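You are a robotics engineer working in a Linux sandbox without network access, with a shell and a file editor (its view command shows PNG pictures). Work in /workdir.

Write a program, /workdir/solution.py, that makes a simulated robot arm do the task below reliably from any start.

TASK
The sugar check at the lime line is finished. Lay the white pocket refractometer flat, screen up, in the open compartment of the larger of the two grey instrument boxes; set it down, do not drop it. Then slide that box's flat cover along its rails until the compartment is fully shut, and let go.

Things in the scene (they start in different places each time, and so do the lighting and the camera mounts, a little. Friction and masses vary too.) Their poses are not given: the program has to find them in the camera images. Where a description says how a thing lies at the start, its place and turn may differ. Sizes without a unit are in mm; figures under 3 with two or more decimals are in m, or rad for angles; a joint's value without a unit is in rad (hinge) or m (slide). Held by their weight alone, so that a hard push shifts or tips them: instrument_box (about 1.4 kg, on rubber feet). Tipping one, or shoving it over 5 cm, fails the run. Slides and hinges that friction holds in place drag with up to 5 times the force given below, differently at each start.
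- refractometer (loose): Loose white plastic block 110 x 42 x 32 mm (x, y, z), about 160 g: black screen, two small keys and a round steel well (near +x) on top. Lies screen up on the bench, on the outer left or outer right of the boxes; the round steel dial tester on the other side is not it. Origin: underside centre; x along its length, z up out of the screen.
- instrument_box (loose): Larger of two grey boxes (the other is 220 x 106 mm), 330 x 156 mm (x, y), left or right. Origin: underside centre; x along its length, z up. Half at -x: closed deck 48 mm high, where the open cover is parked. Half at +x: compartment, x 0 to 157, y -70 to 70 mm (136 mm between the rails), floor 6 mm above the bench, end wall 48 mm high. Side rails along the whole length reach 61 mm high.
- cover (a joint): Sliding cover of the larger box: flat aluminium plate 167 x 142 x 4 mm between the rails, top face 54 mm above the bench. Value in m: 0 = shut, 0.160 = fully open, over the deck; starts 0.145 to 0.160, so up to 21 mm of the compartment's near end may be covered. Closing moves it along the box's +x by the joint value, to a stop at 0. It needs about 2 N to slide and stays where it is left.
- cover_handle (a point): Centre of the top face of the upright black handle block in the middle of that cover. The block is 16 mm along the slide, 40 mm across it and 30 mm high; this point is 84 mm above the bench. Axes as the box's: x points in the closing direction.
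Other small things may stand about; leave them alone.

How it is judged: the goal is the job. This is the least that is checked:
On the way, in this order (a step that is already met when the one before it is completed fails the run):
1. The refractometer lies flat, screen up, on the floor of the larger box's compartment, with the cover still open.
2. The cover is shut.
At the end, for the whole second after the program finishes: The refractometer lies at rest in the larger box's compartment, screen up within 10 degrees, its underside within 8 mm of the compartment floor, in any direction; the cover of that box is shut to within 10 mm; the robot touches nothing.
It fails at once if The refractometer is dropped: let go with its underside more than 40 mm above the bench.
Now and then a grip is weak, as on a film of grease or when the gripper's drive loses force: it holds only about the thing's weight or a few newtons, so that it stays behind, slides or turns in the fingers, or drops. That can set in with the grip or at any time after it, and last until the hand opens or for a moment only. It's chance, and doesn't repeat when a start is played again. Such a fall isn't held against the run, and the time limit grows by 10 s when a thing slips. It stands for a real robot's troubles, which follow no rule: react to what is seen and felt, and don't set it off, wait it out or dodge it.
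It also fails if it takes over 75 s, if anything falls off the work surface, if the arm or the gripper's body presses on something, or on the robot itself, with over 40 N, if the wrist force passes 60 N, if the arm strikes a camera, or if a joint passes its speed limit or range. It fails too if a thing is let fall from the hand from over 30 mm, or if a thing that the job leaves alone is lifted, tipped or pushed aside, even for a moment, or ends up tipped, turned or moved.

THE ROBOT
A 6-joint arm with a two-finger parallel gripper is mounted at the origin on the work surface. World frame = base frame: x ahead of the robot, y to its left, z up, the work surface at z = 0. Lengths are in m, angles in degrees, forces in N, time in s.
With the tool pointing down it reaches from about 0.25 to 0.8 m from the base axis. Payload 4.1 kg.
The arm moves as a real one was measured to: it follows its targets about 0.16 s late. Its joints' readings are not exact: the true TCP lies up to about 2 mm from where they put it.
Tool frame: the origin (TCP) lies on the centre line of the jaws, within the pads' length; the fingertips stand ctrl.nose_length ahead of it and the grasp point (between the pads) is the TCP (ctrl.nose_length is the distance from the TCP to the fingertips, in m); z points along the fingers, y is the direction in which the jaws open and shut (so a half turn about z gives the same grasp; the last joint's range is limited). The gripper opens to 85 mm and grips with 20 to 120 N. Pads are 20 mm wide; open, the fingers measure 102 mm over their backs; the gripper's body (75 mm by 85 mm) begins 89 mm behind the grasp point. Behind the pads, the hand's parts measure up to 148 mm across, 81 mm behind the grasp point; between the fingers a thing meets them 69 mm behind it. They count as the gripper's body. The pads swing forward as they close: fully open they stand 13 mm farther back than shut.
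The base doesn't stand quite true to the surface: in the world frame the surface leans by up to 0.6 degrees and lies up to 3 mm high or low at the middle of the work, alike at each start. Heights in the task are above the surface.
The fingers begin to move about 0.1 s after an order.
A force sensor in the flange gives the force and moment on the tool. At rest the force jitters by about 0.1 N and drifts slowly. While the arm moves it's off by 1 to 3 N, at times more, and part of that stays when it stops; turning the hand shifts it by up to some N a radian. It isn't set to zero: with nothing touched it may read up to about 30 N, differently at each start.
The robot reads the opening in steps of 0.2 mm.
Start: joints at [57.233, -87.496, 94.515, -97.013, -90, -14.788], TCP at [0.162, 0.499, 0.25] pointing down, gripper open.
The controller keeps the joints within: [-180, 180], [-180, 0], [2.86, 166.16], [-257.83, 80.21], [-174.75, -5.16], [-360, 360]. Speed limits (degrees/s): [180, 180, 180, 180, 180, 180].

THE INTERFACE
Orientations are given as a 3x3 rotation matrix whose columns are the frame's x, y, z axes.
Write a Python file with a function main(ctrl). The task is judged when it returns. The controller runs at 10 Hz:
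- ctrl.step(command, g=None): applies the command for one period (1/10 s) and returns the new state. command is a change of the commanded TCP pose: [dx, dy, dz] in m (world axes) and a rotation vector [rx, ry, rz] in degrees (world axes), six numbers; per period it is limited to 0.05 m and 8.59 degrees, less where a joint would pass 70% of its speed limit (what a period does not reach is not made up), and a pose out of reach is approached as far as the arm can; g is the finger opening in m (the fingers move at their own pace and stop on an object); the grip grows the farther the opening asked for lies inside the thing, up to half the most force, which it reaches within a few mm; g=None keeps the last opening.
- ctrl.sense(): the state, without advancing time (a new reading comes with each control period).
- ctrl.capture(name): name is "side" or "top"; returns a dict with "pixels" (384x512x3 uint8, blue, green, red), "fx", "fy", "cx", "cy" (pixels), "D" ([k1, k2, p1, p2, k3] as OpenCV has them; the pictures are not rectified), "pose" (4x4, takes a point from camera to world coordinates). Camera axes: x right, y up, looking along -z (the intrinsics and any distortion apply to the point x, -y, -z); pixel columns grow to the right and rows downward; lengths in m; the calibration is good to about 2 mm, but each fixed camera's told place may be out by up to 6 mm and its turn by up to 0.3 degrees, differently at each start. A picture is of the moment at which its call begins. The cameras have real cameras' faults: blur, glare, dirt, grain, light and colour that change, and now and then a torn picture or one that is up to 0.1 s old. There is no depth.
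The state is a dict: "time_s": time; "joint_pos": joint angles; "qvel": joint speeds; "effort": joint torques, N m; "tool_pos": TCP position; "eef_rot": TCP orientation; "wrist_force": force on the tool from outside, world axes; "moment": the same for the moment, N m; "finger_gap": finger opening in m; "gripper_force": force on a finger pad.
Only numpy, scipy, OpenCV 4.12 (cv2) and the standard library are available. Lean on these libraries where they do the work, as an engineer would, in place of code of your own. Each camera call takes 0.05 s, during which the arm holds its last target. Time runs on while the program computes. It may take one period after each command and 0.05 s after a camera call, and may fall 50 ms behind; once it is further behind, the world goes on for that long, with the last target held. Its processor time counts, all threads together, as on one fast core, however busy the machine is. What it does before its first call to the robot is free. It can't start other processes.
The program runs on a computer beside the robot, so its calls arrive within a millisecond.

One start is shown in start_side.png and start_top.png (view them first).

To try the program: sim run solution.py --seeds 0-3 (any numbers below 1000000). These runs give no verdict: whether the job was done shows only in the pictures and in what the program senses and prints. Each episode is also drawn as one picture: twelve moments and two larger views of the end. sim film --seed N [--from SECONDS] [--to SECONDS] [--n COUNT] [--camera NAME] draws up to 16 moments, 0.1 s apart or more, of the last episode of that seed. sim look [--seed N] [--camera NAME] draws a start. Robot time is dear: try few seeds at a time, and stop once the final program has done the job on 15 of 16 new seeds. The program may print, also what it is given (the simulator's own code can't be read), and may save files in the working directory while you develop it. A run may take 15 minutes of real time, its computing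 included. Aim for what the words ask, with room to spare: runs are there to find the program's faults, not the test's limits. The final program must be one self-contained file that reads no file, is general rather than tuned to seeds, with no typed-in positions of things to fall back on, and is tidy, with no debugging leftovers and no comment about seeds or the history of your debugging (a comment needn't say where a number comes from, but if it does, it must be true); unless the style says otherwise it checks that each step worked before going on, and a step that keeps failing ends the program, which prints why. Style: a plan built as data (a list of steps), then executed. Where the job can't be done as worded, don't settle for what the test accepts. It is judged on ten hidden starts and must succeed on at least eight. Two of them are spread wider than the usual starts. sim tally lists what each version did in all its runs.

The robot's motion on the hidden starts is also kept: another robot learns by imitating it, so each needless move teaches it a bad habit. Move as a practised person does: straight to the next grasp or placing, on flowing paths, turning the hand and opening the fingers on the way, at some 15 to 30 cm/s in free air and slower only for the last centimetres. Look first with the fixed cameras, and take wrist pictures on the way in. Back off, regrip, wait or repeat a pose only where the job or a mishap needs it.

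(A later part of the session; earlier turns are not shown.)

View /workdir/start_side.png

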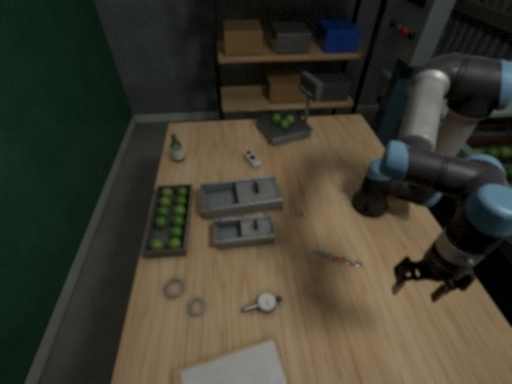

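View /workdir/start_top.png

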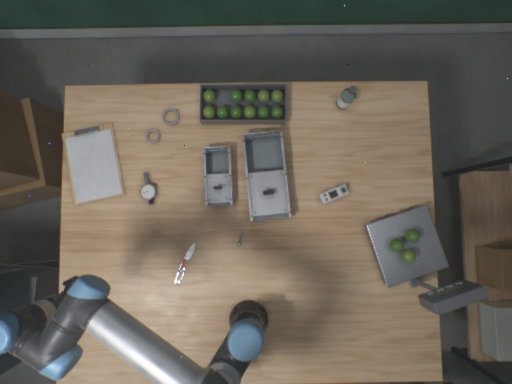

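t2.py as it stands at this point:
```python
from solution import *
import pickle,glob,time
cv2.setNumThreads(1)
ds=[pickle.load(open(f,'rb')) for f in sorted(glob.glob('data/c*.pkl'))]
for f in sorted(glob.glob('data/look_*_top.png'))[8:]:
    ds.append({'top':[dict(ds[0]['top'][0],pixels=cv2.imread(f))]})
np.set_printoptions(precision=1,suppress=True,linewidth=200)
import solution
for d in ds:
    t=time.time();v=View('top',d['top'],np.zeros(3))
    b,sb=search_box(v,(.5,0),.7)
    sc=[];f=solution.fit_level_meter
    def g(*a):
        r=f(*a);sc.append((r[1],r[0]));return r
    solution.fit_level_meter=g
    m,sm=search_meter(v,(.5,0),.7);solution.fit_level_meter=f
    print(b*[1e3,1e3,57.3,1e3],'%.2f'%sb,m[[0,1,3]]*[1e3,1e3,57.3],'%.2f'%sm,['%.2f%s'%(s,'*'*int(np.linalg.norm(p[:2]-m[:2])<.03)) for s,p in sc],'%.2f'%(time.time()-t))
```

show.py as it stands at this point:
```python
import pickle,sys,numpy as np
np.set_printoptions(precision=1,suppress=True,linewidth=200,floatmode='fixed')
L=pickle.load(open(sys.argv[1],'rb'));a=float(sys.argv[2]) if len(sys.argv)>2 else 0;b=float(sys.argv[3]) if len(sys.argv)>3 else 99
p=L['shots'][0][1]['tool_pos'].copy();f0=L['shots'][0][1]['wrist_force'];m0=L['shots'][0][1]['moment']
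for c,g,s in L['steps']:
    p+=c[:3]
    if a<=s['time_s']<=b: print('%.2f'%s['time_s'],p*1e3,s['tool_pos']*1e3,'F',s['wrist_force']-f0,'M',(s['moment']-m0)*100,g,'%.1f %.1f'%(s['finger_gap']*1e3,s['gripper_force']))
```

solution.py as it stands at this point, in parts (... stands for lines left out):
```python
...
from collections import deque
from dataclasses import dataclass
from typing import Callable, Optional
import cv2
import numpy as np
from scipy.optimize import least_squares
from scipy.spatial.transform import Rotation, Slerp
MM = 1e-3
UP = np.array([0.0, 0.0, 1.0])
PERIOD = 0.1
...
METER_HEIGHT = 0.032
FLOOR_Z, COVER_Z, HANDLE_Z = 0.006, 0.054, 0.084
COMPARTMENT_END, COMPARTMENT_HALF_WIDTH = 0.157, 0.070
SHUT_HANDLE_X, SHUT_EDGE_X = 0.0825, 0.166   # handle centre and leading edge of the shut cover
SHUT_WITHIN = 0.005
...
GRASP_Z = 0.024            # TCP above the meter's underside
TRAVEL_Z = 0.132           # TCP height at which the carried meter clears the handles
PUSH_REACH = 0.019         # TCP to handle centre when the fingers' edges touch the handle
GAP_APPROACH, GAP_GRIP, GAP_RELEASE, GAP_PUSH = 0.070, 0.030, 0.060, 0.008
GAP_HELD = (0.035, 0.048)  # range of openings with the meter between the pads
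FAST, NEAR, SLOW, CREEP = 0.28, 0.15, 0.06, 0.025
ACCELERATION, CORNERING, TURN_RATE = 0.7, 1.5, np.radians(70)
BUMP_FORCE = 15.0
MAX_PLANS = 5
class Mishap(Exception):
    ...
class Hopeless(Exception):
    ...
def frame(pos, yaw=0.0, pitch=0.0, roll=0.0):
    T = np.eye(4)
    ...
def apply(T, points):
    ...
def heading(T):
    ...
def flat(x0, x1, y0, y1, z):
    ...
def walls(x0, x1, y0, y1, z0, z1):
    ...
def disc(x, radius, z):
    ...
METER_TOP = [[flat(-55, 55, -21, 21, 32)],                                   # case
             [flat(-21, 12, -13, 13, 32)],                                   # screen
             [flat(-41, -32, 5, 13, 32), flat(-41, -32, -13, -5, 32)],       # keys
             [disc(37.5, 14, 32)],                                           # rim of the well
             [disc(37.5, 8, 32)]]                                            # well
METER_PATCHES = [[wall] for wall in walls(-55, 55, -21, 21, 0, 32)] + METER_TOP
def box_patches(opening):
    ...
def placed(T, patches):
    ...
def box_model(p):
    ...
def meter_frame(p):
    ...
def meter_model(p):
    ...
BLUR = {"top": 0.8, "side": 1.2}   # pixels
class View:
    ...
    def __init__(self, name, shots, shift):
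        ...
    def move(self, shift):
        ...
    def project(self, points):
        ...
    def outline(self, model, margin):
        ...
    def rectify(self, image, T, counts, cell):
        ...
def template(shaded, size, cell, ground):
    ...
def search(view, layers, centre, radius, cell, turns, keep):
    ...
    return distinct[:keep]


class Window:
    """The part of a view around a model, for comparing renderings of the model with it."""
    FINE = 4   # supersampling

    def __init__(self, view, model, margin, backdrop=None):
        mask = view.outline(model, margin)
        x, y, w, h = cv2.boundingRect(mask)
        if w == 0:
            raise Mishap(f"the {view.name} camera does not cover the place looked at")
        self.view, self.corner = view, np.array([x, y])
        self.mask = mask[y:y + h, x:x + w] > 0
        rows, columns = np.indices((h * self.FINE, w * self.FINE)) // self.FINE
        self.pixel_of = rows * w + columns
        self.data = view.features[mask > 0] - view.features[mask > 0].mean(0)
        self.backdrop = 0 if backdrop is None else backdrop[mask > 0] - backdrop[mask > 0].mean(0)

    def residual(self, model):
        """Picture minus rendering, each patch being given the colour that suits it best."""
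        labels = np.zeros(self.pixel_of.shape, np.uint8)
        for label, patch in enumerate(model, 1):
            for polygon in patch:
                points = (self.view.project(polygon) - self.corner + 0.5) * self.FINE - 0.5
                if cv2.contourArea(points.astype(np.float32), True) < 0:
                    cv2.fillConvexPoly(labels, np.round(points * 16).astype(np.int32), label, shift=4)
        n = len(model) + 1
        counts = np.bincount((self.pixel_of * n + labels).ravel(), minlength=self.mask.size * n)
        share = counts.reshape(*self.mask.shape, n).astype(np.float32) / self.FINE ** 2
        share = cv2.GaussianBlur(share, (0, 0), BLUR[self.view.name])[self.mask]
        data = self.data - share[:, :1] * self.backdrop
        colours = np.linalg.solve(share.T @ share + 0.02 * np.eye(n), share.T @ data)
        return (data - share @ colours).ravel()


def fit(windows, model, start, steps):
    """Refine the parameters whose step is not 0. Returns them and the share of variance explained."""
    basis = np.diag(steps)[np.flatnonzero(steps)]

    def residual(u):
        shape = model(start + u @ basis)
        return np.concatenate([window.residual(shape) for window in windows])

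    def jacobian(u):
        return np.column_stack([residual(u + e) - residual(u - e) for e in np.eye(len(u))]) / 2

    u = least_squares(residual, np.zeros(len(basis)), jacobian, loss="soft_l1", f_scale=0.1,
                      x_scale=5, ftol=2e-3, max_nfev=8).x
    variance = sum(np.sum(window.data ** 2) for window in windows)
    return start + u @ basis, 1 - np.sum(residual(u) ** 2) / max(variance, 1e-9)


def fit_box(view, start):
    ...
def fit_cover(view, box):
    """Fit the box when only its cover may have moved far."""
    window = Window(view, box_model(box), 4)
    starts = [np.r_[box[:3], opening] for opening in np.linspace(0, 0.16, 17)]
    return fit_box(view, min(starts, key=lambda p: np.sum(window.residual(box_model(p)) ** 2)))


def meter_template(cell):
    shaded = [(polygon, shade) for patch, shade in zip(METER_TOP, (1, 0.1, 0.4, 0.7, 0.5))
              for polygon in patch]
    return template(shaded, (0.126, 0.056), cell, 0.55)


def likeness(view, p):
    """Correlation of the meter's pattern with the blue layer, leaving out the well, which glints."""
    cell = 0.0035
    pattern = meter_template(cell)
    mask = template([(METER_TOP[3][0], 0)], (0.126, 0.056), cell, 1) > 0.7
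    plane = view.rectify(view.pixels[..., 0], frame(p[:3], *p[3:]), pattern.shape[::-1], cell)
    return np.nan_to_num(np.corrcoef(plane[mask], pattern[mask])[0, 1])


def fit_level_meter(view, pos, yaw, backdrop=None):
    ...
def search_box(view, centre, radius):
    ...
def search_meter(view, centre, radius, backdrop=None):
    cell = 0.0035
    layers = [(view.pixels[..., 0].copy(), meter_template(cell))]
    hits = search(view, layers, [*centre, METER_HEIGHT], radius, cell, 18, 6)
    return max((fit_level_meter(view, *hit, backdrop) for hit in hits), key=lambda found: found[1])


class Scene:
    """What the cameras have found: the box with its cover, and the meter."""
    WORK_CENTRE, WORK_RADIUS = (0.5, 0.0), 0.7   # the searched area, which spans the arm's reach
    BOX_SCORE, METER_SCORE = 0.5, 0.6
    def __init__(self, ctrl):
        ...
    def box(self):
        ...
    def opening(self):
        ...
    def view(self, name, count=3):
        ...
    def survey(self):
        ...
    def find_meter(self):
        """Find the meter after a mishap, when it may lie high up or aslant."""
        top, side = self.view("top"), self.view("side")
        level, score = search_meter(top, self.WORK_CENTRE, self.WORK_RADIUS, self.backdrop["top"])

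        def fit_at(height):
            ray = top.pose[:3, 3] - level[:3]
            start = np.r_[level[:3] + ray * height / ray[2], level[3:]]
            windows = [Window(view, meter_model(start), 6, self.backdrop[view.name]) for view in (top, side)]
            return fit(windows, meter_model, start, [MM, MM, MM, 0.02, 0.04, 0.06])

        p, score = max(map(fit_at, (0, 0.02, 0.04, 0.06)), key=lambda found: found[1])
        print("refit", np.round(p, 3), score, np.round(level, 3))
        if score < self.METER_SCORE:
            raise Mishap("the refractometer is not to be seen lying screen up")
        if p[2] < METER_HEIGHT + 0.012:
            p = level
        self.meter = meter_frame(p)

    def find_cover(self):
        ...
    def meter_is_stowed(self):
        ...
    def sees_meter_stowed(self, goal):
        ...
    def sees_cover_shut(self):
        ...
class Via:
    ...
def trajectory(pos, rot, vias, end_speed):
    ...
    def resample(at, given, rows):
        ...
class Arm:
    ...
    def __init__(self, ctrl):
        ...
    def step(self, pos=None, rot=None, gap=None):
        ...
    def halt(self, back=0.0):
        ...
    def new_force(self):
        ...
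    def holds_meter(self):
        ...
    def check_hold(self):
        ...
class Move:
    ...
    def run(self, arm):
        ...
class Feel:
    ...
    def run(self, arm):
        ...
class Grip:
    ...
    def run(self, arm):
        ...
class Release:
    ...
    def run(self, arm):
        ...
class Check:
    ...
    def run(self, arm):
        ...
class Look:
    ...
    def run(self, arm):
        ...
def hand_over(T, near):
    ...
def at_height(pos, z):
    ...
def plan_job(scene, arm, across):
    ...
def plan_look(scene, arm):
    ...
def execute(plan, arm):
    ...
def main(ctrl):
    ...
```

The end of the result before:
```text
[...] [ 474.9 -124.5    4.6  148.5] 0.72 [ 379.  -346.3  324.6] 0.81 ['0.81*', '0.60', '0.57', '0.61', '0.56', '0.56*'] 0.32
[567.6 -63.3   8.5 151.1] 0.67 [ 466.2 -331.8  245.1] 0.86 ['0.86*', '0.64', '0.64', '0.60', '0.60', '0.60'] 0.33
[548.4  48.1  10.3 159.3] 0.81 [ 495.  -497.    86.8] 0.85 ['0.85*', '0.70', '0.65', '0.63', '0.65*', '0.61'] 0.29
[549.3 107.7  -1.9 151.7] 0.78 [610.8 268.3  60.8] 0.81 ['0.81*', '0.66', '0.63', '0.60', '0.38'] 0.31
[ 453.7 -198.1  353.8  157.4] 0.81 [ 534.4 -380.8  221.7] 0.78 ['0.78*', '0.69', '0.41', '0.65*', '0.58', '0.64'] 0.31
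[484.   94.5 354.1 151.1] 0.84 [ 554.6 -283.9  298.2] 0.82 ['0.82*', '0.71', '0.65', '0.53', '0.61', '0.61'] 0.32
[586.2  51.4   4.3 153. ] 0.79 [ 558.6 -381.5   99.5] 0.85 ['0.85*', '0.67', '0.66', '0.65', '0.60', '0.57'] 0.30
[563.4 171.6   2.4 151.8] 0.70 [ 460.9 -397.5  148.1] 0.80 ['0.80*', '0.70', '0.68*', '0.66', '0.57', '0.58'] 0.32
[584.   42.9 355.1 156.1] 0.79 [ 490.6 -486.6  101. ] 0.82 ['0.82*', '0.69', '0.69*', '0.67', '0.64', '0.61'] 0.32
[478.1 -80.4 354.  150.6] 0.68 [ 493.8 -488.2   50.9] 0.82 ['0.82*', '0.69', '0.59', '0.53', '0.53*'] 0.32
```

```bash
cd /workdir; cat > t3.py <<'E'
from solution import *
import pickle,glob
ds=[pickle.load(open(f,'rb')) for f in sorted(glob.glob('data/c*.pkl'))]
for f in sorted(glob.glob('data/look_*_top.png'))[8:]:
    ds.append({'top':[dict(ds[0]['top'][0],pixels=cv2.imread(f))]})
cell=.0035
pat=meter_template(cell); well=template([(METER_TOP[3][0], 0)], (0.126, 0.056), cell, 1) > 0.7
inner=template([(METER_TOP[0][0],1)], (0.126, 0.056), cell, 0) > 0.75
hp=lambda a,s:a-cv2.GaussianBlur(a,(0,0),s)
T,F=[],[]
for d in ds:
    v=View('top',d['top'],np.zeros(3))
    hits=search(v,[(v.pixels[...,0].copy(),pat)],[.5,0,.032],.7,cell,18,10)
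    R=[]
    for pos,yaw in hits:
        st=np.r_[pos,yaw,0,0]
        p,s=fit([Window(v,meter_model(st),3)],meter_model,st,[MM,MM,0,.02,0,0])
        pl=v.rectify(v.pixels[...,0],frame(p[:3],*p[3:]),pat.shape[::-1],cell)
        c=lambda a,b,m:np.corrcoef(a[m],b[m])[0,1]
        r=[s,c(pl,pat,well),c(pl,pat,well&inner),c(hp(pl,1.5),hp(pat,1.5),well),c(hp(pl,2.5),hp(pat,2.5),well),c(hp(pl,2),hp(pat,2),well&inner)]
        R.append((p,r+[np.sqrt(max(0,s*x)) for x in r[1:]]))
    b=max(R,key=lambda r:r[1][6]);T.append(b[1]);F.append(np.max([r for p,r in R if np.linalg.norm(p[:2]-b[0][:2])>.03],0))
np.set_printoptions(precision=2,suppress=True,linewidth=200)
T,F=np.array(T),np.array(F)
print(T.min(0),T.mean(0),F.max(0),F.mean(0),(T-F).min(0),sep='\n')
E
OMP_NUM_THREADS=1 python3 t3.py
```

```text
[0.78 0.74 0.88 0.89 0.88 0.9  0.78 0.85 0.85 0.85 0.86]
[0.85 0.84 0.95 0.92 0.92 0.95 0.84 0.9  0.88 0.88 0.9 ]
[0.83 0.72 0.88 0.55 0.58 0.66 0.75 0.86 0.53 0.61 0.73]
[0.7  0.67 0.84 0.38 0.48 0.57 0.65 0.75 0.43 0.52 0.59]
[-0.02  0.02  0.01  0.34  0.3   0.29  0.08  0.03  0.33  0.25  0.15]
```

```bash
cd /workdir; python3 - <<'E'
s=open('solution.py').read()
s=s.replace('''def meter_template(cell):''','''def detail(image, sigma):
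    return image - cv2.GaussianBlur(image, (0, 0), sigma)


def meter_template(cell):''')
s=s.replace("np.corrcoef(plane[mask], pattern[mask])","np.corrcoef(detail(plane, 1.5)[mask], detail(pattern, 1.5)[mask])")
s=s.replace("[(view.pixels[..., 0].copy(), meter_template(cell))]","[(detail(view.pixels[..., 0], 2.3), detail(meter_template(cell), 2.5))]")
s=s.replace("METER_SCORE = 0.5, 0.6","METER_SCORE = 0.5, 0.68")
s=s.replace('''        print("refit", np.round(p, 3), score, np.round(level, 3))
''','''        score = max(score * 0, likeness(top, p))
        print("refit", np.round(p, 3), score, np.round(level, 3))
''')
open('solution.py','w').write(s)
E
OMP_NUM_THREADS=1 python3 t2.py | cut -c30-; cat solution.py wrap.txt > dev.py; sim run dev.py --seeds 1-4
```

```text
 0.87 [ 447.  -327.2  265.4] 0.94 ['0.94*', '0.43', '0.69*', '0.37', '0.26', '0.18'] 0.33
6 [601.2 294.1 341.4] 0.93 ['0.93*', '0.64*', '0.48', '0.51', '0.40', '0.40'] 0.33
4 [ 550.  -313.1  270.6] 0.90 ['0.90*', '0.58*', '0.46', '0.50', '0.05', '0.41'] 0.34
9 [628.8 311.2 209.7] 0.89 ['0.89*', '0.63*', '0.55', '0.11', '0.39', '0.41'] 0.31
9 [503.8 325.4 169.6] 0.89 ['0.89*', '0.55*', '0.47', '0.56', '0.30', '0.48'] 0.34
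 0.79 [ 533.8 -389.3  345.4] 0.92 ['0.92*', '0.64*', '-0.01', '0.12', '0.36', '0.43'] 0.34
7 [448.4 264.1 268.9] 0.91 ['0.91*', '0.52', '0.28', '0.46', '0.13', '0.46'] 0.34
 0.74 [ 533.6 -328.8  281. ] 0.94 ['0.94*', '0.72*', '0.39', '0.48', '0.45', '0.28'] 0.32
3 [ 447.  -364.6  213.6] 0.93 ['0.93*', '0.67*', '0.27', '0.50', '0.58', '0.51'] 0.35
6 [560.7 265.6  77.5] 0.93 ['0.93*', '0.74*', '0.58', '0.58', '0.05', '0.39'] 0.31
9 [439.1 277.1  39.4] 0.89 ['0.89*', '0.65*', '0.41', '0.47', '0.54', '-0.12'] 0.36
 0.85 [474.  268.6 120.2] 0.92 ['0.92*', '0.63*', '0.55', '0.34', '0.45', '0.41'] 0.33
4 [453.1 413.  132.2] 0.91 ['0.91*', '0.70*', '0.53', '0.48', '0.53', '0.04'] 0.33
3 [ 476.3 -299.   184.3] 0.89 ['0.89*', '0.58*', '0.55', '-0.23', '0.21', '0.14'] 0.35
8 [619.9 310.6 191.6] 0.91 ['0.91*', '0.63*', '0.39', '0.44', '0.46', '0.50'] 0.33
9 [ 560.3 -304.9  297.9] 0.94 ['0.94*', '0.69*', '0.62', '0.43', '0.49', '0.20'] 0.35
 0.72 [ 379.  -346.3  324.6] 0.92 ['0.92*', '0.64*', '0.40', '0.52', '0.51', '0.48'] 0.32
7 [ 466.1 -331.9  245.5] 0.93 ['0.93*', '0.70*', '-0.19', '0.41', '0.00', '0.38'] 0.34
1 [ 495.  -497.    86.8] 0.93 ['0.93*', '0.66*', '0.44', '0.38', '0.42', '0.31'] 0.31
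8 [610.3 267.2  60.5] 0.92 ['0.92*', '0.75*', '0.52', '0.05', '0.38', '0.35'] 0.32
 0.81 [ 534.4 -380.8  221.7] 0.90 ['0.90*', '0.68*', '-0.15', '0.36', '0.43', '0.41'] 0.31
4 [ 554.6 -283.9  298.2] 0.93 ['0.93*', '0.66*', '0.58', '0.56', '0.24', '0.35'] 0.34
9 [ 558.6 -381.5   99.5] 0.92 ['0.92*', '0.70*', '0.51', '0.34', '0.42', '0.41'] 0.33
0 [ 460.9 -397.5  148.1] 0.90 ['0.90*', '0.68*', '0.54', '0.52', '0.08', '0.36'] 0.33
9 [ 490.6 -486.6  101. ] 0.91 ['0.91*', '0.09', '0.69*', '0.44', '-0.19', '0.30'] 0.35
8 [ 493.9 -488.6   50.6] 0.91 ['0.91*', '0.58*', '0.50', '0.45', '0.49', '0.32'] 0.34
seed 1: ran (21.43 s, 2.58 s of it while the program computed)
  peaks (forces smoothed over 0.04 s; joint_speed as a share of its limit): {'wrist_N': 32.25, 'joint_speed': 0.55}
  printed:
    set it down left 15.726387440301405
    stow 0.9257466875954786 [ 5.7 -6.5 32. ] 2.188201401681998
    push it to its stop left 14.513759435515029
    shut 0.8563750887699112 5.521684953566255 [ 2.8 -2.8]
    shut 0.8533052153954542 5.430514372445701 [ 2.6 -3.4]
    13.6 s, see that the cover is shut: the camera does not confirm it
    refit [0.263 0.341 0.08  4.608 0.685 0.624] 0.23081127436480392 [0.255 0.341 0.032 4.73  0.    0.   ]
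    14.9 s, find the refractometer: the refractometer is not to be seen lying screen up
    refit [ 2.570e-01 -4.000e-01  3.100e-02  4.787e+00  4.000e-03 -6.200e-02] 0.38057145955383725 [ 0.256 -0.4    0.032  4.8    0.     0.   ]
    16.7 s, find the refractometer: the refractometer is not to be seen lying screen up
    refit [ 0.5   -0.33   0.077  4.878  0.221 -1.034] 0.0451404225658087 [ 0.516 -0.352  0.032  4.75   0.     0.   ]
    18.0 s, find the refractometer: the refractometer is not to be seen lying screen up
    refit [ 0.501 -0.327  0.087  4.962  0.157 -1.004] 0.0 [ 0.516 -0.353  0.032  4.748  0.     0.   ]
    19.2 s, find the refractometer: the refractometer is not to be seen lying screen up
    Stopped: 5 plans failed, for the reasons above.
    logs/770839.pkl
seed 2: ran (16.46 s, 0.46 s of it while the program computed)
  peaks (forces smoothed over 0.04 s; joint_speed as a share of its limit): {'wrist_N': 42.17, 'joint_speed': 0.28}
  printed:
    set it down left 14.67699055523973
    stow 0.9259320081213315 [-1.1 -4.5 32. ] -1.1642089198026504
    push it to its stop left 14.654106045714817
    shut 0.8604669234648612 -1.1524439772145905 [ 3.3 -2.2]
    Done: the refractometer is in the box and the cover is shut.
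    logs/475885.pkl
seed 3: ran (14.13 s, 0.43 s of it while the program computed)
  peaks (forces smoothed over 0.04 s; joint_speed as a share of its limit): {'wrist_N': 21.55, 'joint_speed': 0.42}
  printed:
    set it down left 17.768226243778045
    stow 0.930296328960518 [ 0.5  2.2 32. ] 0.5210613459599147
    push it to its stop left 9.712117865809208
    shut 0.7394393125573485 0.11706865609853732 [ 6.1 -3. ]
    Done: the refractometer is in the box and the cover is shut.
    logs/060058.pkl
seed 4: ran (23.04 s, 2.89 s of it while the program computed)
  peaks (forces smoothed over 0.04 s; joint_speed as a share of its limit): {'wrist_N': 22.22, 'joint_speed': 0.36}
  printed:
    set it down left 15.369219881445199
    stow 0.9449232554240538 [-5.1  3.  32. ] 0.5504532456132906
    push it to its stop left 14.115264690816385
    shut 0.846406742145499 5.262336207079127 [2.8 0.6]
    shut 0.845523925463272 5.063850526273196 [ 2.3 -0.2]
    14.7 s, see that the cover is shut: the camera does not confirm it
    refit [ 0.297  0.351  0.031  1.524 -0.317  0.38 ] 0.5746745114508435 [0.295 0.353 0.032 1.572 0.    0.   ]
    16.1 s, find the refractometer: the refractometer is not to be seen lying screen up
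    refit [ 0.614 -0.112  0.073  0.074  0.277 -0.069] 0.3671733392902713 [ 0.618 -0.112  0.032  0.144  0.     0.   ]
    18.0 s, find the refractometer: the refractometer is not to be seen lying screen up
    refit [ 0.305  0.332  0.063  4.681 -0.099  0.63 ] 0.0 [0.295 0.357 0.032 4.688 0.    0.   ]
    19.3 s, find the refractometer: the refractometer is not to be seen lying screen up
    refit [ 0.303  0.33   0.062  4.741 -0.201  0.6  ] 0.0 [0.294 0.353 0.032 4.697 0.    0.   ]
    20.7 s, find the refractometer: the refractometer is not to be seen lying screen up
    Stopped: 5 plans failed, for the reasons above.
    logs/885612.pkl
seed 1 drawn, picture: /workdir/pics/film_16_1.png
seed 2 drawn, picture: /workdir/pics/film_16_2.png
seed 3 drawn, picture: /workdir/pics/film_16_3.png
seed 4 drawn, picture: /workdir/pics/film_16_4.png
4 run
```

```bash
cd /workdir; python3 show.py logs/475885.pkl 8.5 11; python3 show.py logs/770839.pkl 10 13; python3 show.py logs/885612.pkl 11.5 14;  cat > t4.py <<'E'
from solution import *
import pickle,sys
np.set_printoptions(precision=1,suppress=True,linewidth=200)
rows=[]
for f in sys.argv[1:]:
    L=pickle.load(open(f,'rb'));S=L['shots']
    top=View('top',[S[0][2]],np.zeros(3));b,_=search_box(top,(.5,0),.7)
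    sides=[s for s in S if s[0]=='side']
    s0=View('side',[sides[0][2]],np.zeros(3));b0,_=fit_box(s0,b)
    s1=View('side',[sides[1][2]],np.zeros(3));b1,_=fit_cover(s1,b0)
    U=np.array([1e3,1e3,57.3,1e3]);print(b*U,(b0-b)*U,(b1-b0)*U,b1[3]*1e3)
    r=[]
    for v,p in ((s0,b0),(s1,b1)):
        im=v.rectify(v.pixels,frame([*p[:2],.054],p[2]),(800,480),.0005)[::-1].copy()
        im=np.clip(im*200/np.percentile(im,95),0,255).astype('u1')
        for x in (-.165,.165,.166-p[3],-.001-p[3]): cv2.line(im,(int(400+x*2000),200),(int(400+x*2000),230),(0,0,255))
        r.append(im)
    rows.append(cv2.hconcat(r))
cv2.imwrite('/tmp/a.png',cv2.vconcat(rows))
E
python3 t4.py logs/770839.pkl logs/475885.pkl logs/060058.pkl logs/885612.pkl
```

View /tmp/a.png

```text
8.59 [641.7  56.2  85.8] [640.7  51.4 107.1] F [-0.5 -0.5 -2.1] M [ 31.2 -43.8   7.6] None 39.2 60.6
8.69 [641.7  56.2  70.9] [641.5  54.8  93.1] F [-1.1 -1.0 -1.6] M [ 24.6 -42.3   6.7] None 39.2 60.6
8.79 [641.7  56.2  58.0] [641.7  55.8  78.5] F [-1.0 -1.1 -0.6] M [ 21.0 -41.4   8.8] None 39.2 60.6
8.89 [641.7  56.2  52.0] [641.6  56.1  65.4] F [-1.4 -0.7 -2.0] M [ 19.3 -41.1   7.7] None 39.2 60.6
8.99 [641.7  56.2  49.7] [641.5  56.2  56.5] F [-2.0 -0.8 -1.4] M [ 18.2 -41.0   7.7] None 39.2 60.6
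9.09 [641.7  56.2  47.3] [641.6  56.2  51.7] F [-1.5 -1.1 -1.5] M [ 18.4 -41.3   7.3] None 39.2 60.6
9.19 [641.7  56.2  44.9] [641.6  56.2  48.6] F [-1.1 -0.9 -1.6] M [ 19.5 -42.1   7.0] None 39.2 60.6
9.29 [641.7  56.2  42.5] [641.6  56.2  46.0] F [-1.1 -1.1 -1.5] M [ 19.3 -41.7   7.6] None 39.2 60.6
9.39 [641.7  56.2  40.2] [641.6  56.2  43.6] F [-1.2 -0.9 -1.1] M [ 19.1 -41.3   7.1] None 39.2 60.6
9.49 [641.7  56.2  37.8] [641.6  56.2  41.2] F [-1.4 -1.0 -1.3] M [ 18.5 -41.8   7.4] None 39.2 60.6
9.59 [641.7  56.2  35.4] [641.6  56.2  38.8] F [-1.6 -1.1 -1.3] M [ 18.9 -41.7   7.5] None 39.2 60.6
9.69 [641.7  56.2  33.0] [641.6  56.2  36.5] F [-1.1 -0.9 -1.3] M [ 19.0 -41.2   7.9] None 39.2 60.6
9.79 [641.7  56.2  30.7] [641.6  56.2  34.1] F [-1.4 -0.9 -1.1] M [ 18.1 -41.6   7.5] None 39.2 60.6
9.89 [641.7  56.2  28.3] [641.6  56.2  31.7] F [-1.4 -0.8 -1.8] M [ 19.8 -41.5   7.0] None 39.2 60.6
9.99 [641.7  56.2  25.9] [641.6  56.2  29.4] F [-1.4 -0.7 -1.1] M [ 19.2 -41.4   8.0] None 39.2 60.6
10.09 [641.7  56.2  23.5] [642.5  56.1  28.7] F [-10.8  -0.2  33.2] M [ 45.7 250.4   7.3] None 39.2 63.9
10.19 [642.6  56.1  28.7] [643.3  56.1  28.5] F [-12.9  -0.0  39.4] M [ 51.4 309.9   7.5] None 39.2 64.8
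10.29 [642.6  56.1  28.7] [643.3  56.1  29.0] F [-1.4 -0.6 11.2] M [ 34.9 -22.2  11.6] 0.06 39.2 62.1
10.39 [642.6  56.1  28.7] [642.5  56.2  28.4] F [-1.4 -0.6  0.3] M [ 20.4 -39.2   7.7] 0.06 52.6 0.0
10.49 [642.5  56.1  32.0] [642.5  56.1  28.9] F [-1.6 -1.1 -0.4] M [ 20.6 -40.9   6.7] None 60.0 0.0
10.59 [642.4  56.2  42.0] [642.4  56.1  31.3] F [-1.3 -1.0 -0.8] M [ 20.9 -41.2   7.4] None 60.0 0.0
10.69 [642.3  56.2  58.5] [642.3  56.2  38.5] F [-0.5  0.0 -0.9] M [ 21.1 -40.2   8.0] None 60.0 0.0
10.79 [642.1  56.2  81.7] [642.3  56.1  51.8] F [-1.5 -1.2 -1.2] M [ 21.1 -40.7   7.8] None 60.0 0.0
10.89 [640.0  56.5 107.8] [642.2  56.2  71.2] F [-1.4 -1.0  0.3] M [ 20.0 -43.4   8.2] None 60.0 0.0
10.99 [628.4  58.2 125.0] [640.4  56.4  94.2] F [ 0.1 -1.2  0.1] M [ 19.1 -53.0   8.1] 0.008 60.0 0.0
10.08 [ 427.2 -131.7  132.0] [ 467.8 -125.8  132.5] F [-1.1 -0.3 -0.1] M [10.7  5.8 -7.5] 0.008 8.1 0.0
10.18 [ 403.8 -135.7  131.3] [ 441.4 -130.2  132.6] F [-2.6  0.5  1.1] M [10.2  9.1 -7.9] 0.008 8.1 0.0
10.28 [ 388.9 -138.1  123.6] [ 417.4 -134.2  131.6] F [-2.2 -1.1  0.8] M [ 9.1 16.4 -7.2] None 8.1 0.0
10.38 [ 383.1 -139.1  110.5] [ 399.5 -137.0  126.2] F [-3.2 -0.5  0.9] M [ 8.5 20.3 -8.6] None 8.1 0.0
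10.48 [ 382.4 -139.2   96.2] [ 389.1 -138.5  116.0] F [-2.7 -0.5  0.9] M [ 9.1 15.3 -7.8] None 8.1 0.0
10.58 [ 382.4 -139.2   86.3] [ 384.7 -139.1  103.4] F [-2.9  0.1 -0.2] M [10.2  9.9 -7.5] None 8.1 0.0
10.68 [ 382.4 -139.2   83.0] [ 383.1 -139.2   92.6] F [-3.4 -0.9 -0.2] M [ 9.8  6.5 -8.5] None 8.1 0.0
10.83 [ 385.5 -138.7   83.0] [ 382.8 -139.1   84.9] F [-3.3  0.0 -0.1] M [10.5  9.0 -7.9] None 8.1 0.0
10.93 [ 391.0 -137.8   83.0] [ 384.7 -138.8   83.5] F [-3.4 -0.4  0.1] M [10.0  9.7 -8.2] None 8.1 0.0
11.03 [ 396.6 -136.8   83.0] [ 388.8 -138.2   83.2] F [-3.6 -0.3  0.3] M [10.0  7.4 -7.9] None 8.1 0.0
11.13 [ 402.2 -135.9   83.0] [ 393.9 -137.4   83.1] F [-3.5 -0.2 -0.3] M [10.4  7.4 -9.3] None 8.1 0.0
11.23 [ 411.2 -134.4   83.0] [ 399.3 -136.5   83.0] F [-10.1  -0.9   4.2] M [ -7.7 191.7 -14.4] None 8.1 3.1
11.33 [ 424.8 -132.1   83.0] [ 407.0 -135.3   83.0] F [-10.6  -0.2   2.9] M [-12.6 204.7 -14.2] None 8.1 3.3
11.43 [ 438.8 -129.8   83.0] [ 418.2 -133.5   83.0] F [-10.9  -1.8   0.8] M [-19.3 205.3 -14.9] None 8.1 3.4
11.53 [ 452.7 -127.5   83.0] [ 431.1 -131.3   82.9] F [-10.1  -2.6   0.6] M [-32.5 202.6 -16.1] None 8.1 3.4
11.63 [ 466.7 -125.2   83.0] [ 444.7 -129.1   82.9] F [-10.7  -2.4  -0.2] M [-44.4 201.1 -15.3] None 8.1 3.4
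11.73 [ 480.6 -122.8   83.0] [ 458.6 -126.8   82.9] F [-9.6 -3.2 -1.1] M [-62.2 198.7 -16.8] None 8.1 3.4
11.83 [ 494.6 -120.5   83.0] [ 472.5 -124.6   82.8] F [-9.7 -3.7 -0.6] M [-80.1 195.6 -17.9] None 8.1 3.4
11.93 [ 508.5 -118.2   83.0] [ 486.5 -122.3   82.8] F [-9.3 -4.4 -1.4] M [-96.7 193.5 -17.4] None 8.1 3.4
12.03 [ 522.5 -115.9   83.0] [ 500.4 -120.0   82.8] F [-8.9 -4.9 -2.5] M [-113.4  191.8  -18.7] None 8.1 3.4
12.13 [ 534.0 -113.9   83.0] [ 514.1 -117.8   82.7] F [-9.2 -4.9 -3.5] M [-128.2  184.8  -18.7] None 8.1 3.3
12.23 [ 539.4 -113.0   83.0] [ 526.1 -115.8   82.7] F [-8.9 -4.9 -2.7] M [-144.8  169.1  -18.8] None 8.1 3.2
12.33 [ 541.8 -112.6   83.0] [ 534.2 -114.5   82.6] F [-7.8 -6.8 -2.8] M [-160.8  160.0  -19.4] None 8.1 3.1
12.43 [ 544.2 -112.2   83.0] [ 538.9 -113.7   82.6] F [-8.6 -7.0 -2.2] M [-171.7  159.1  -19.5] None 8.1 3.0
12.53 [ 546.6 -111.8   83.0] [ 542.0 -113.2   82.6] F [-8.7 -6.6 -2.2] M [-172.9  159.9  -19.0] None 8.1 3.0
12.63 [ 549.0 -111.4   83.0] [ 544.6 -112.8   82.7] F [-8.7 -6.5 -2.0] M [-176.6  160.4  -19.4] None 8.1 3.0
12.73 [ 551.5 -111.0   83.0] [ 546.8 -112.2   82.5] F [-13.3  -4.0   1.2] M [-93.9 290.0 -19.6] None 8.1 5.0
12.83 [ 546.8 -112.2   82.6] [ 548.7 -111.7   82.6] F [-12.1  -2.4   1.2] M [-54.2 270.4 -18.9] None 8.1 4.7
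12.93 [ 544.2 -112.6   83.7] [ 547.9 -111.9   82.7] F [-2.7 -0.0 -0.1] M [11.4  2.2 -7.7] None 8.1 0.0
11.58 [440.3  76.0  96.4] [447.5  75.0 116.5] F [-0.1  3.1  0.1] M [8.1 2.8 9.4] None 8.1 0.0
11.68 [440.3  76.0  86.4] [442.7  75.7 103.8] F [0.5 3.0 0.3] M [ 6.6 -4.0  9.9] None 8.1 0.0
11.78 [440.3  76.0  83.0] [441.0  75.9  92.9] F [ 0.7  2.9 -0.2] M [ 7.3 -6.9  8.3] None 8.1 0.0
11.93 [443.6  75.5  83.0] [440.7  76.0  84.9] F [0.1 3.0 0.7] M [ 6.9 -5.5  9.5] None 8.1 0.0
12.03 [449.4  74.6  83.0] [442.7  75.7  83.6] F [0.3 2.7 0.3] M [ 7.9 -4.5  8.5] None 8.1 0.0
12.13 [455.2  73.7  83.0] [447.0  75.0  83.3] F [0.0 3.2 0.4] M [ 7.5 -5.7  8.9] None 8.1 0.0
12.23 [461.2  72.7  83.0] [452.4  74.2  83.1] F [-0.0  3.5 -0.3] M [ 8.3 -7.7  8.0] None 8.1 0.0
12.33 [471.8  71.1  83.0] [458.3  73.2  83.0] F [-5.3  3.8  5.8] M [ 20.0 146.5   7.5] None 8.1 2.7
12.43 [486.3  68.8  83.0] [467.0  71.9  83.0] F [-6.7  3.1  3.2] M [ 22.9 171.1   7.6] None 8.1 2.9
12.53 [500.9  66.5  83.0] [479.2  70.0  83.0] F [-6.0  3.1  2.2] M [ 31.3 169.8   7.2] None 8.1 3.0
12.63 [515.5  64.2  83.0] [492.9  67.8  83.0] F [-5.5  4.4  2.2] M [ 40.9 167.3   8.2] None 8.1 3.0
12.73 [530.0  61.9  83.0] [507.3  65.6  82.9] F [-5.8  4.9  1.0] M [ 48.1 166.1   7.9] None 8.1 3.0
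12.83 [544.6  59.6  83.0] [521.8  63.3  82.9] F [-5.0  4.8  0.5] M [ 56.1 165.3   8.3] None 8.1 3.0
12.93 [559.2  57.3  83.0] [536.3  61.0  82.8] F [-6.1  4.5  1.0] M [ 61.5 165.3   8.6] None 8.1 3.0
13.03 [573.7  54.9  83.0] [550.9  58.8  82.8] F [-5.3  5.4  0.6] M [ 68.3 165.2   8.9] None 8.1 3.0
13.13 [588.3  52.6  83.0] [565.4  56.5  82.8] F [-5.5  5.1 -0.7] M [ 74.5 163.6   8.7] None 8.1 3.0
13.23 [600.7  50.7  83.0] [579.8  54.3  82.7] F [-5.4  6.1 -0.6] M [ 82.0 157.9   9.4] None 8.1 2.9
13.33 [606.4  49.8  83.0] [592.5  52.3  82.7] F [-5.8  6.4  0.4] M [ 89.8 141.4   9.7] None 8.1 2.8
13.43 [608.8  49.4  83.0] [601.1  50.9  82.6] F [-4.2  6.8  0.2] M [ 92.6 134.6   9.4] None 8.1 2.7
13.53 [611.3  49.0  83.0] [606.0  50.2  82.7] F [-4.7  5.9  0.6] M [ 90.2 136.6  10.0] None 8.1 2.6
13.63 [613.7  48.6  83.0] [609.1  49.7  82.7] F [-4.8  6.3  0.8] M [ 90.3 137.8   9.4] None 8.1 2.6
13.73 [616.1  48.3  83.0] [611.7  49.3  82.7] F [-4.8  6.0  0.5] M [ 89.8 137.6   8.8] None 8.1 2.6
13.83 [618.5  47.9  83.0] [614.3  48.9  82.7] F [-7.8  6.7  3.1] M [114.1 264.9   9.9] None 8.1 5.3
13.93 [614.3  48.9  82.8] [615.7  48.6  82.6] F [-9.7  5.5  4.6] M [ 71.2 292.5   7.0] None 8.1 5.4
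[ 483.8 -120.5    9.5  155.2] [ 4.7 -8.4  1.8  0.8] [   4.1   -3.    -1.  -149.9] 6.042353622016536
[558.9  67.9 351.4 158.2] [ 2.7  4.8  0.5 -0.6] [   3.6   -2.5   -0.1 -158.1] -0.5799945617108497
[588.  -96.1   1.5 156.9] [ 0.2  0.4  0.9 -1.1] [   5.8   -2.3   -0.2 -156.3] -0.41399884246832025
[555.2  56.1 351.1 166.8] [ 1.5  9.5  0.9 -2.5] [   1.3    0.8   -0.5 -158.9] 5.47639774982071
```

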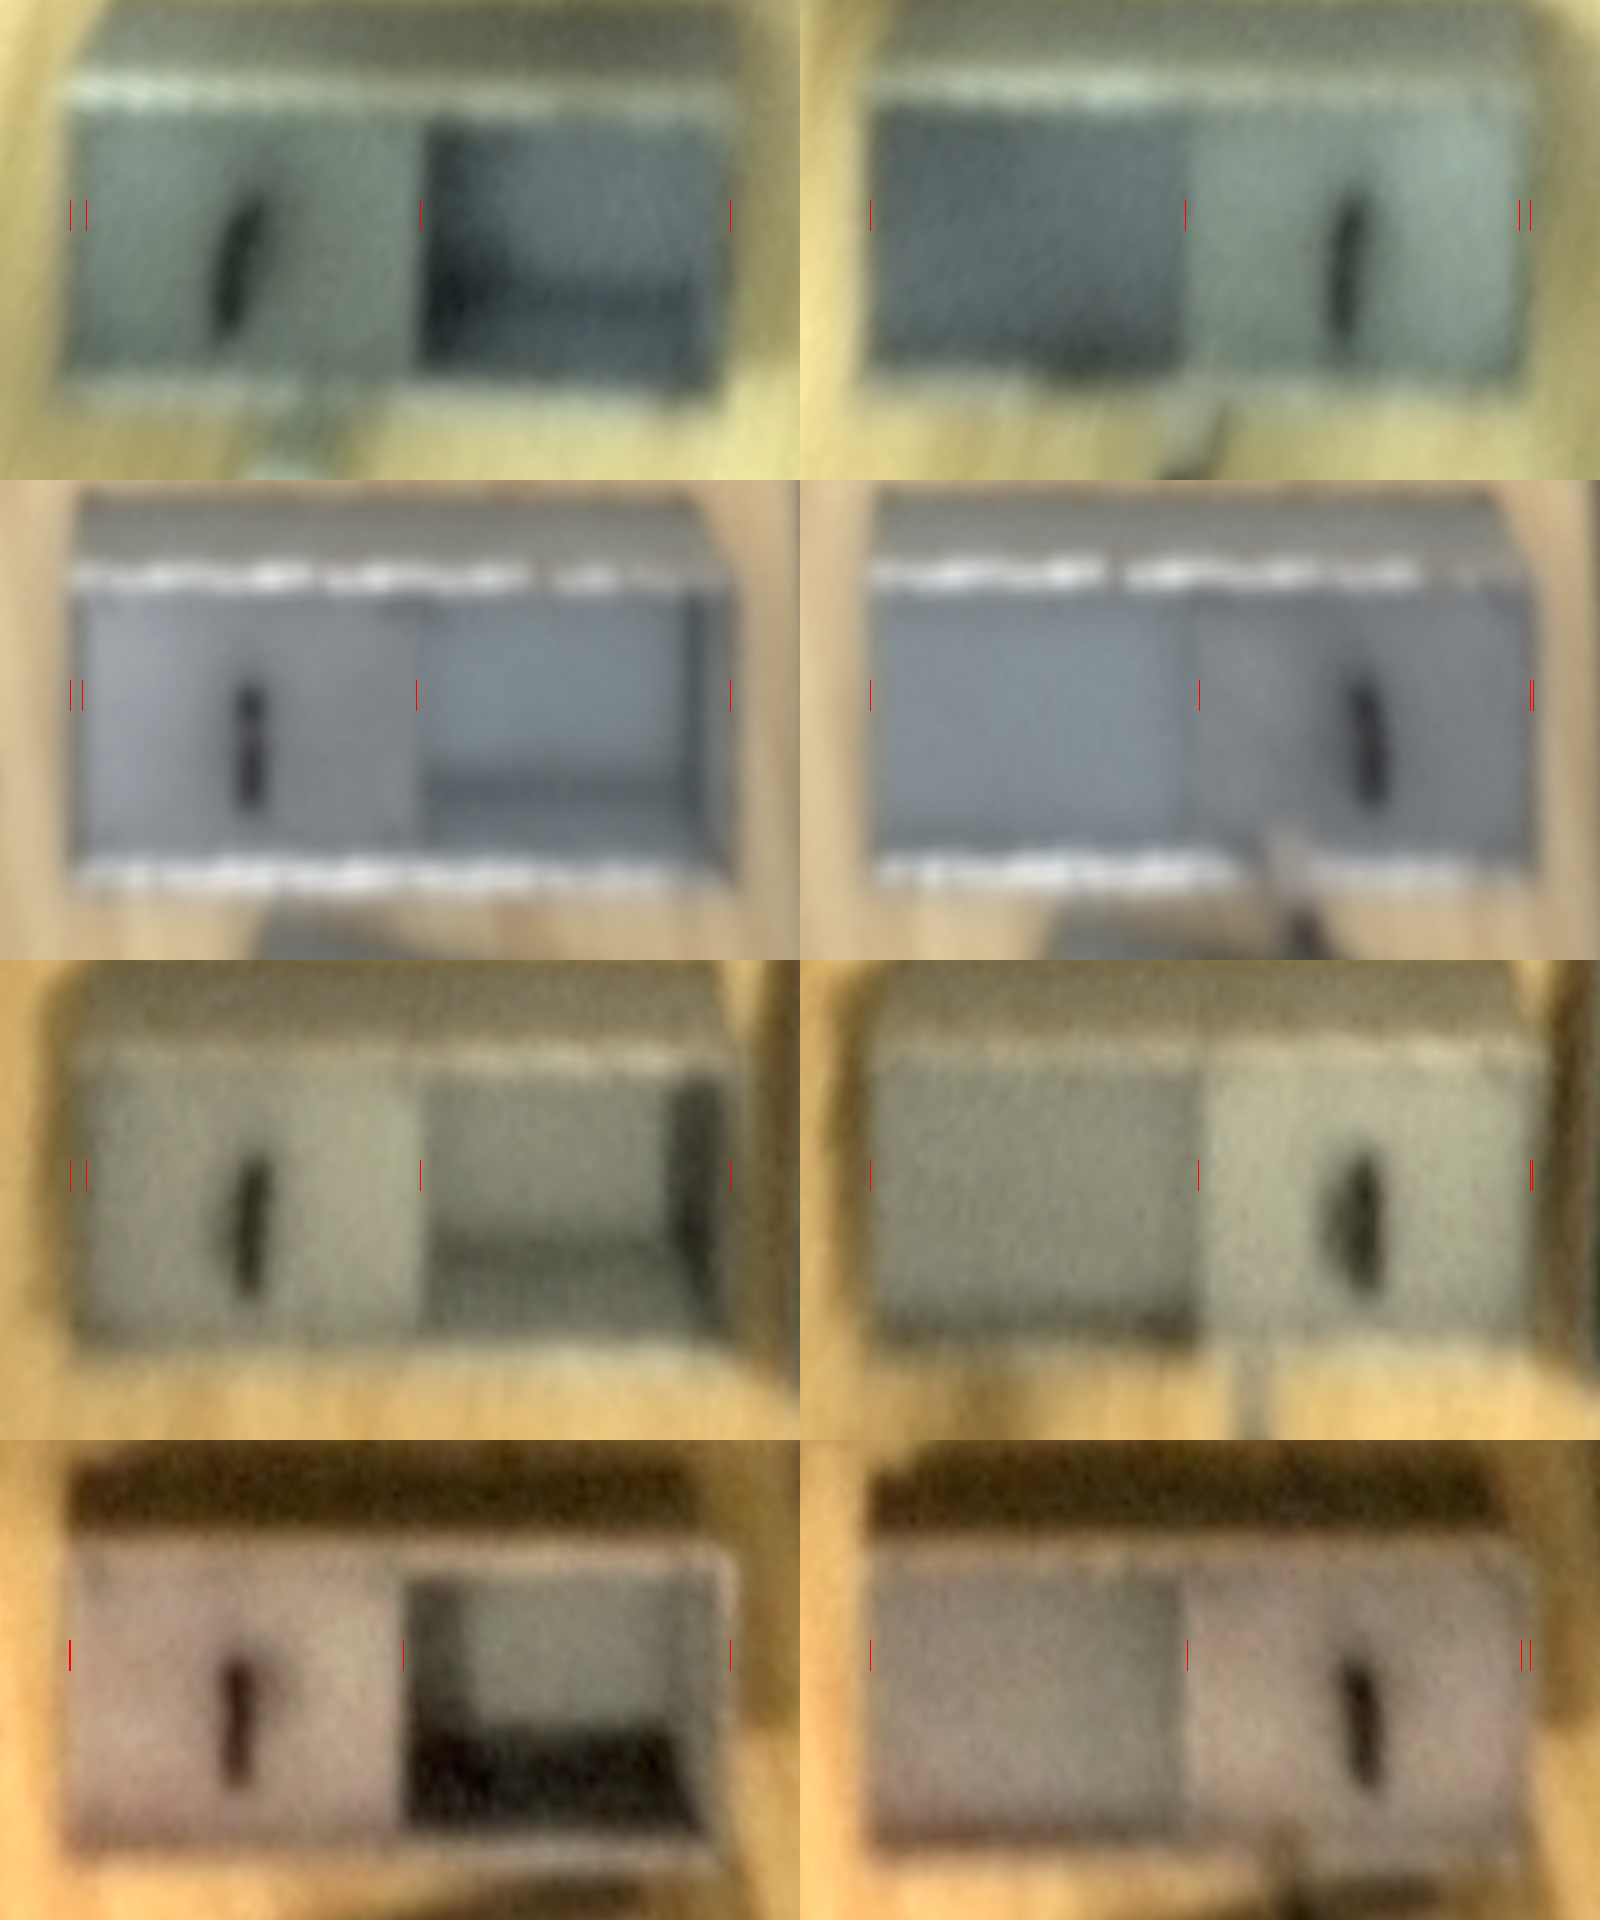

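```bash
cd /workdir; python3 - <<'E'
s=open('solution.py').read()
s=s.replace('''    def __init__(self, view, model, margin, backdrop=None):
''','''    def __init__(self, view, model, margin, backdrop=None, sharp=0):
        self.sharp = sharp
''')
s=s.replace('''        self.data = view.features[mask > 0] - view.features[mask > 0].mean(0)
''','''        self.data = view.features[mask > 0] - view.features[mask > 0].mean(0)
        if sharp: self.data = detail(view.features[y:y + h, x:x + w], sharp)[self.mask]
''')
s=s.replace('''BLUR[self.view.name])[self.mask]
''','''BLUR[self.view.name])
        if self.sharp: share = detail(share, self.sharp)
        share = share[self.mask]
''')
s=s.replace('f_scale=0.1','f_scale=FS').replace('BLUR = {','FS=.1\nBLUR = {')
open('exp.py','w').write(s)
E
cat > t5.py <<'E'
from exp import *
import exp
import pickle,glob
np.set_printoptions(precision=1,suppress=True,linewidth=200)
D=[]
for f in sorted(glob.glob('data/c*.pkl')):
    d=pickle.load(open(f,'rb'));D.append((d['top'][0],d['side'][0],None))
for f in sorted(glob.glob('logs/*.pkl')):
    S=pickle.load(open(f,'rb'))['shots'];sd=[s[2] for s in S if s[0]=='side'];D.append((S[0][2],sd[0],[s[2] for s in S if s[0]=='side' and s[1]['time_s']>12][0]))
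U=np.array([1e3,1e3,57.3,1e3]);Z=np.zeros(3)
V=[]
for t,s,e in D:
    t=View('top',[t],Z);s=View('side',[s],Z);b,_=search_box(t,(.5,0),.5);b0,_=fit_box(s,b)
    if e: e=View('side',[e],Z);b1,_=fit_cover(e,b0)
    V.append((t,b,s,b0,e,b1 if e else None))
for sharp,fs in ((0,.1),(1.5,.1),(1.5,.03),(2.5,.05),(4,.05)):
    exp.FS=fs
    g=lambda v,p:fit([Window(v,box_model(p),4,sharp=sharp)],box_model,p,[MM,MM,.008,MM])
    R=[];Q=[];S=[];Y=[];E=[]
    for t,b,s,b0,e,b1 in V:
        p,sc=g(t,b);p0,s0=g(s,b0);R.append((p0-p)*U);Q.append(p[3]*1e3);S.append([sc*10,s0*10]);Y.append((p-b)*U)
        if e: p1,_=g(e,b1);E.append(p1[3]*1e3)
    R=np.array(R);print(sharp,fs,'mean',R.mean(0),'sd',R.std(0),'score',np.min(S,0),'\n yaw',R[:,2],'\n dq',R[:,3],'\n q',np.array(Q),'\n dyaw',np.array(Y)[:,2],'\n shut',np.array(E))
E
OMP_NUM_THREADS=1 python3 t5.py
```

```text
0 0.1 mean [ 1.   1.7  0.5 -0.2] sd [3.5 6.9 0.8 2.1] score [7.2 8.1] 
 yaw [ 1.6  0.6  1.   1.3  0.6 -1.1 -0.9  0.5  0.3 -0.1  0.8  0.4  0.5  1.6  0.9] 
 dq [ 1.2  1.7  1.2  0.8 -2.  -1.2 -5.1 -0.2  4.  -1.8 -0.9 -1.1  0.8  1.2 -2.1] 
 q [155.3 158.4 147.9 149.9 159.2 155.7 151.5 154.5 145.7 153.8 157.2 158.5 158.4 155.3 164.2] 
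 dyaw [ 0.  -0.   0.   0.   0.   0.1  0.  -0.2  0.   0.  -0.  -0.  -0.   0.   0. ] 
 shut [ 0.6 -0.6  0.3  5.2  5.7]
1.5 0.1 mean [ 0.2  2.   0.1 -1.1] sd [4.1 6.  0.6 2.4] score [4.5 2.2] 
 yaw [ 0.2  0.6  1.1  0.  -0.1 -0.8 -1.3  0.4  0.6 -0.3  0.5  0.5  0.7  0.2 -0.5] 
 dq [-1.  -1.1 -4.7 -0.5  1.  -2.5 -5.4  3.7  1.5 -1.   0.8  0.1 -1.7 -1.  -5. ] 
 q [153.3 156.3 147.6 147.1 154.8 155.4 151.6 150.  151.8 152.4 156.7 155.7 156.3 153.3 162.9] 
 dyaw [-0.1 -0.1  0.  -0.1  0.1  0.1  0.1 -0.3 -0.1  0.  -0.  -0.2 -0.1 -0.1  0.1] 
 shut [-3.4 -2.5 -0.3  3.4  4.1]
1.5 0.03 mean [ 0.3  2.   0.2 -0.9] sd [4.  6.  0.6 2.5] score [4.5 2.2] 
 yaw [ 0.3  0.5  1.1  0.2 -0.  -0.8 -1.2  0.5  0.6 -0.2  0.5  0.4  0.6  0.3 -0.4] 
 dq [ 0.9 -1.8 -4.3 -0.2  1.4 -2.4 -5.1  2.6  2.5 -1.8  0.4  0.4 -1.9  0.9 -5.5] 
 q [153.1 157.1 147.6 147.5 155.1 155.4 151.5 150.  149.9 152.9 156.7 155.6 157.1 153.1 162.8] 
 dyaw [-0.1 -0.1  0.  -0.1  0.1  0.1  0.1 -0.3 -0.2  0.1  0.  -0.2 -0.1 -0.1  0.1] 
 shut [-3.4 -3.1 -2.5  3.1  3.7]
2.5 0.05 mean [-0.3  2.   0.2 -1.4] sd [3.8 6.  0.5 1.9] score [5.3 4.3] 
 yaw [ 0.1  0.5  1.   0.1 -0.  -0.5 -1.2  0.4  0.3  0.   0.6  0.5  0.5  0.1 -0.1] 
 dq [ 1.  -2.4 -2.8 -0.4 -2.  -2.6 -3.9 -0.4  1.6 -1.2 -1.2  0.2 -1.8  1.  -5.8] 
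 q [153.1 157.3 148.  147.5 158.5 156.2 151.6 153.3 150.6 152.8 157.2 156.4 157.3 153.1 163.3] 
 dyaw [-0.1 -0.1  0.  -0.1  0.1 -0.1  0.1 -0.2  0.1 -0.   0.1 -0.2 -0.1 -0.1  0. ] 
 shut [-3.1 -2.4 -1.7  3.1  3.8]
4 0.05 mean [-0.4  2.1  0.3 -1.5] sd [3.8 6.1 0.4 1.7] score [6.  6.1] 
 yaw [ 0.4  0.5  0.6  0.2  0.2 -0.  -0.9  0.3  0.1 -0.   0.5  0.6  0.4  0.4  0.8] 
 dq [ 0.9 -2.5 -2.6 -1.1 -3.2 -2.6 -3.2 -1.2  2.4 -2.  -2.8  0.3 -2.7  0.9 -3.1] 
 q [153.3 157.8 148.4 148.5 160.1 156.6 151.4 154.6 147.7 153.8 157.8 157.3 157.8 153.3 163.1] 
 dyaw [-0.   0.  -0.1 -0.1  0.1 -0.3  0.1 -0.1  0.2  0.   0.2 -0.1  0.  -0.  -0.2] 
 shut [-0.9 -2.  -0.5  3.3  3.5]
```

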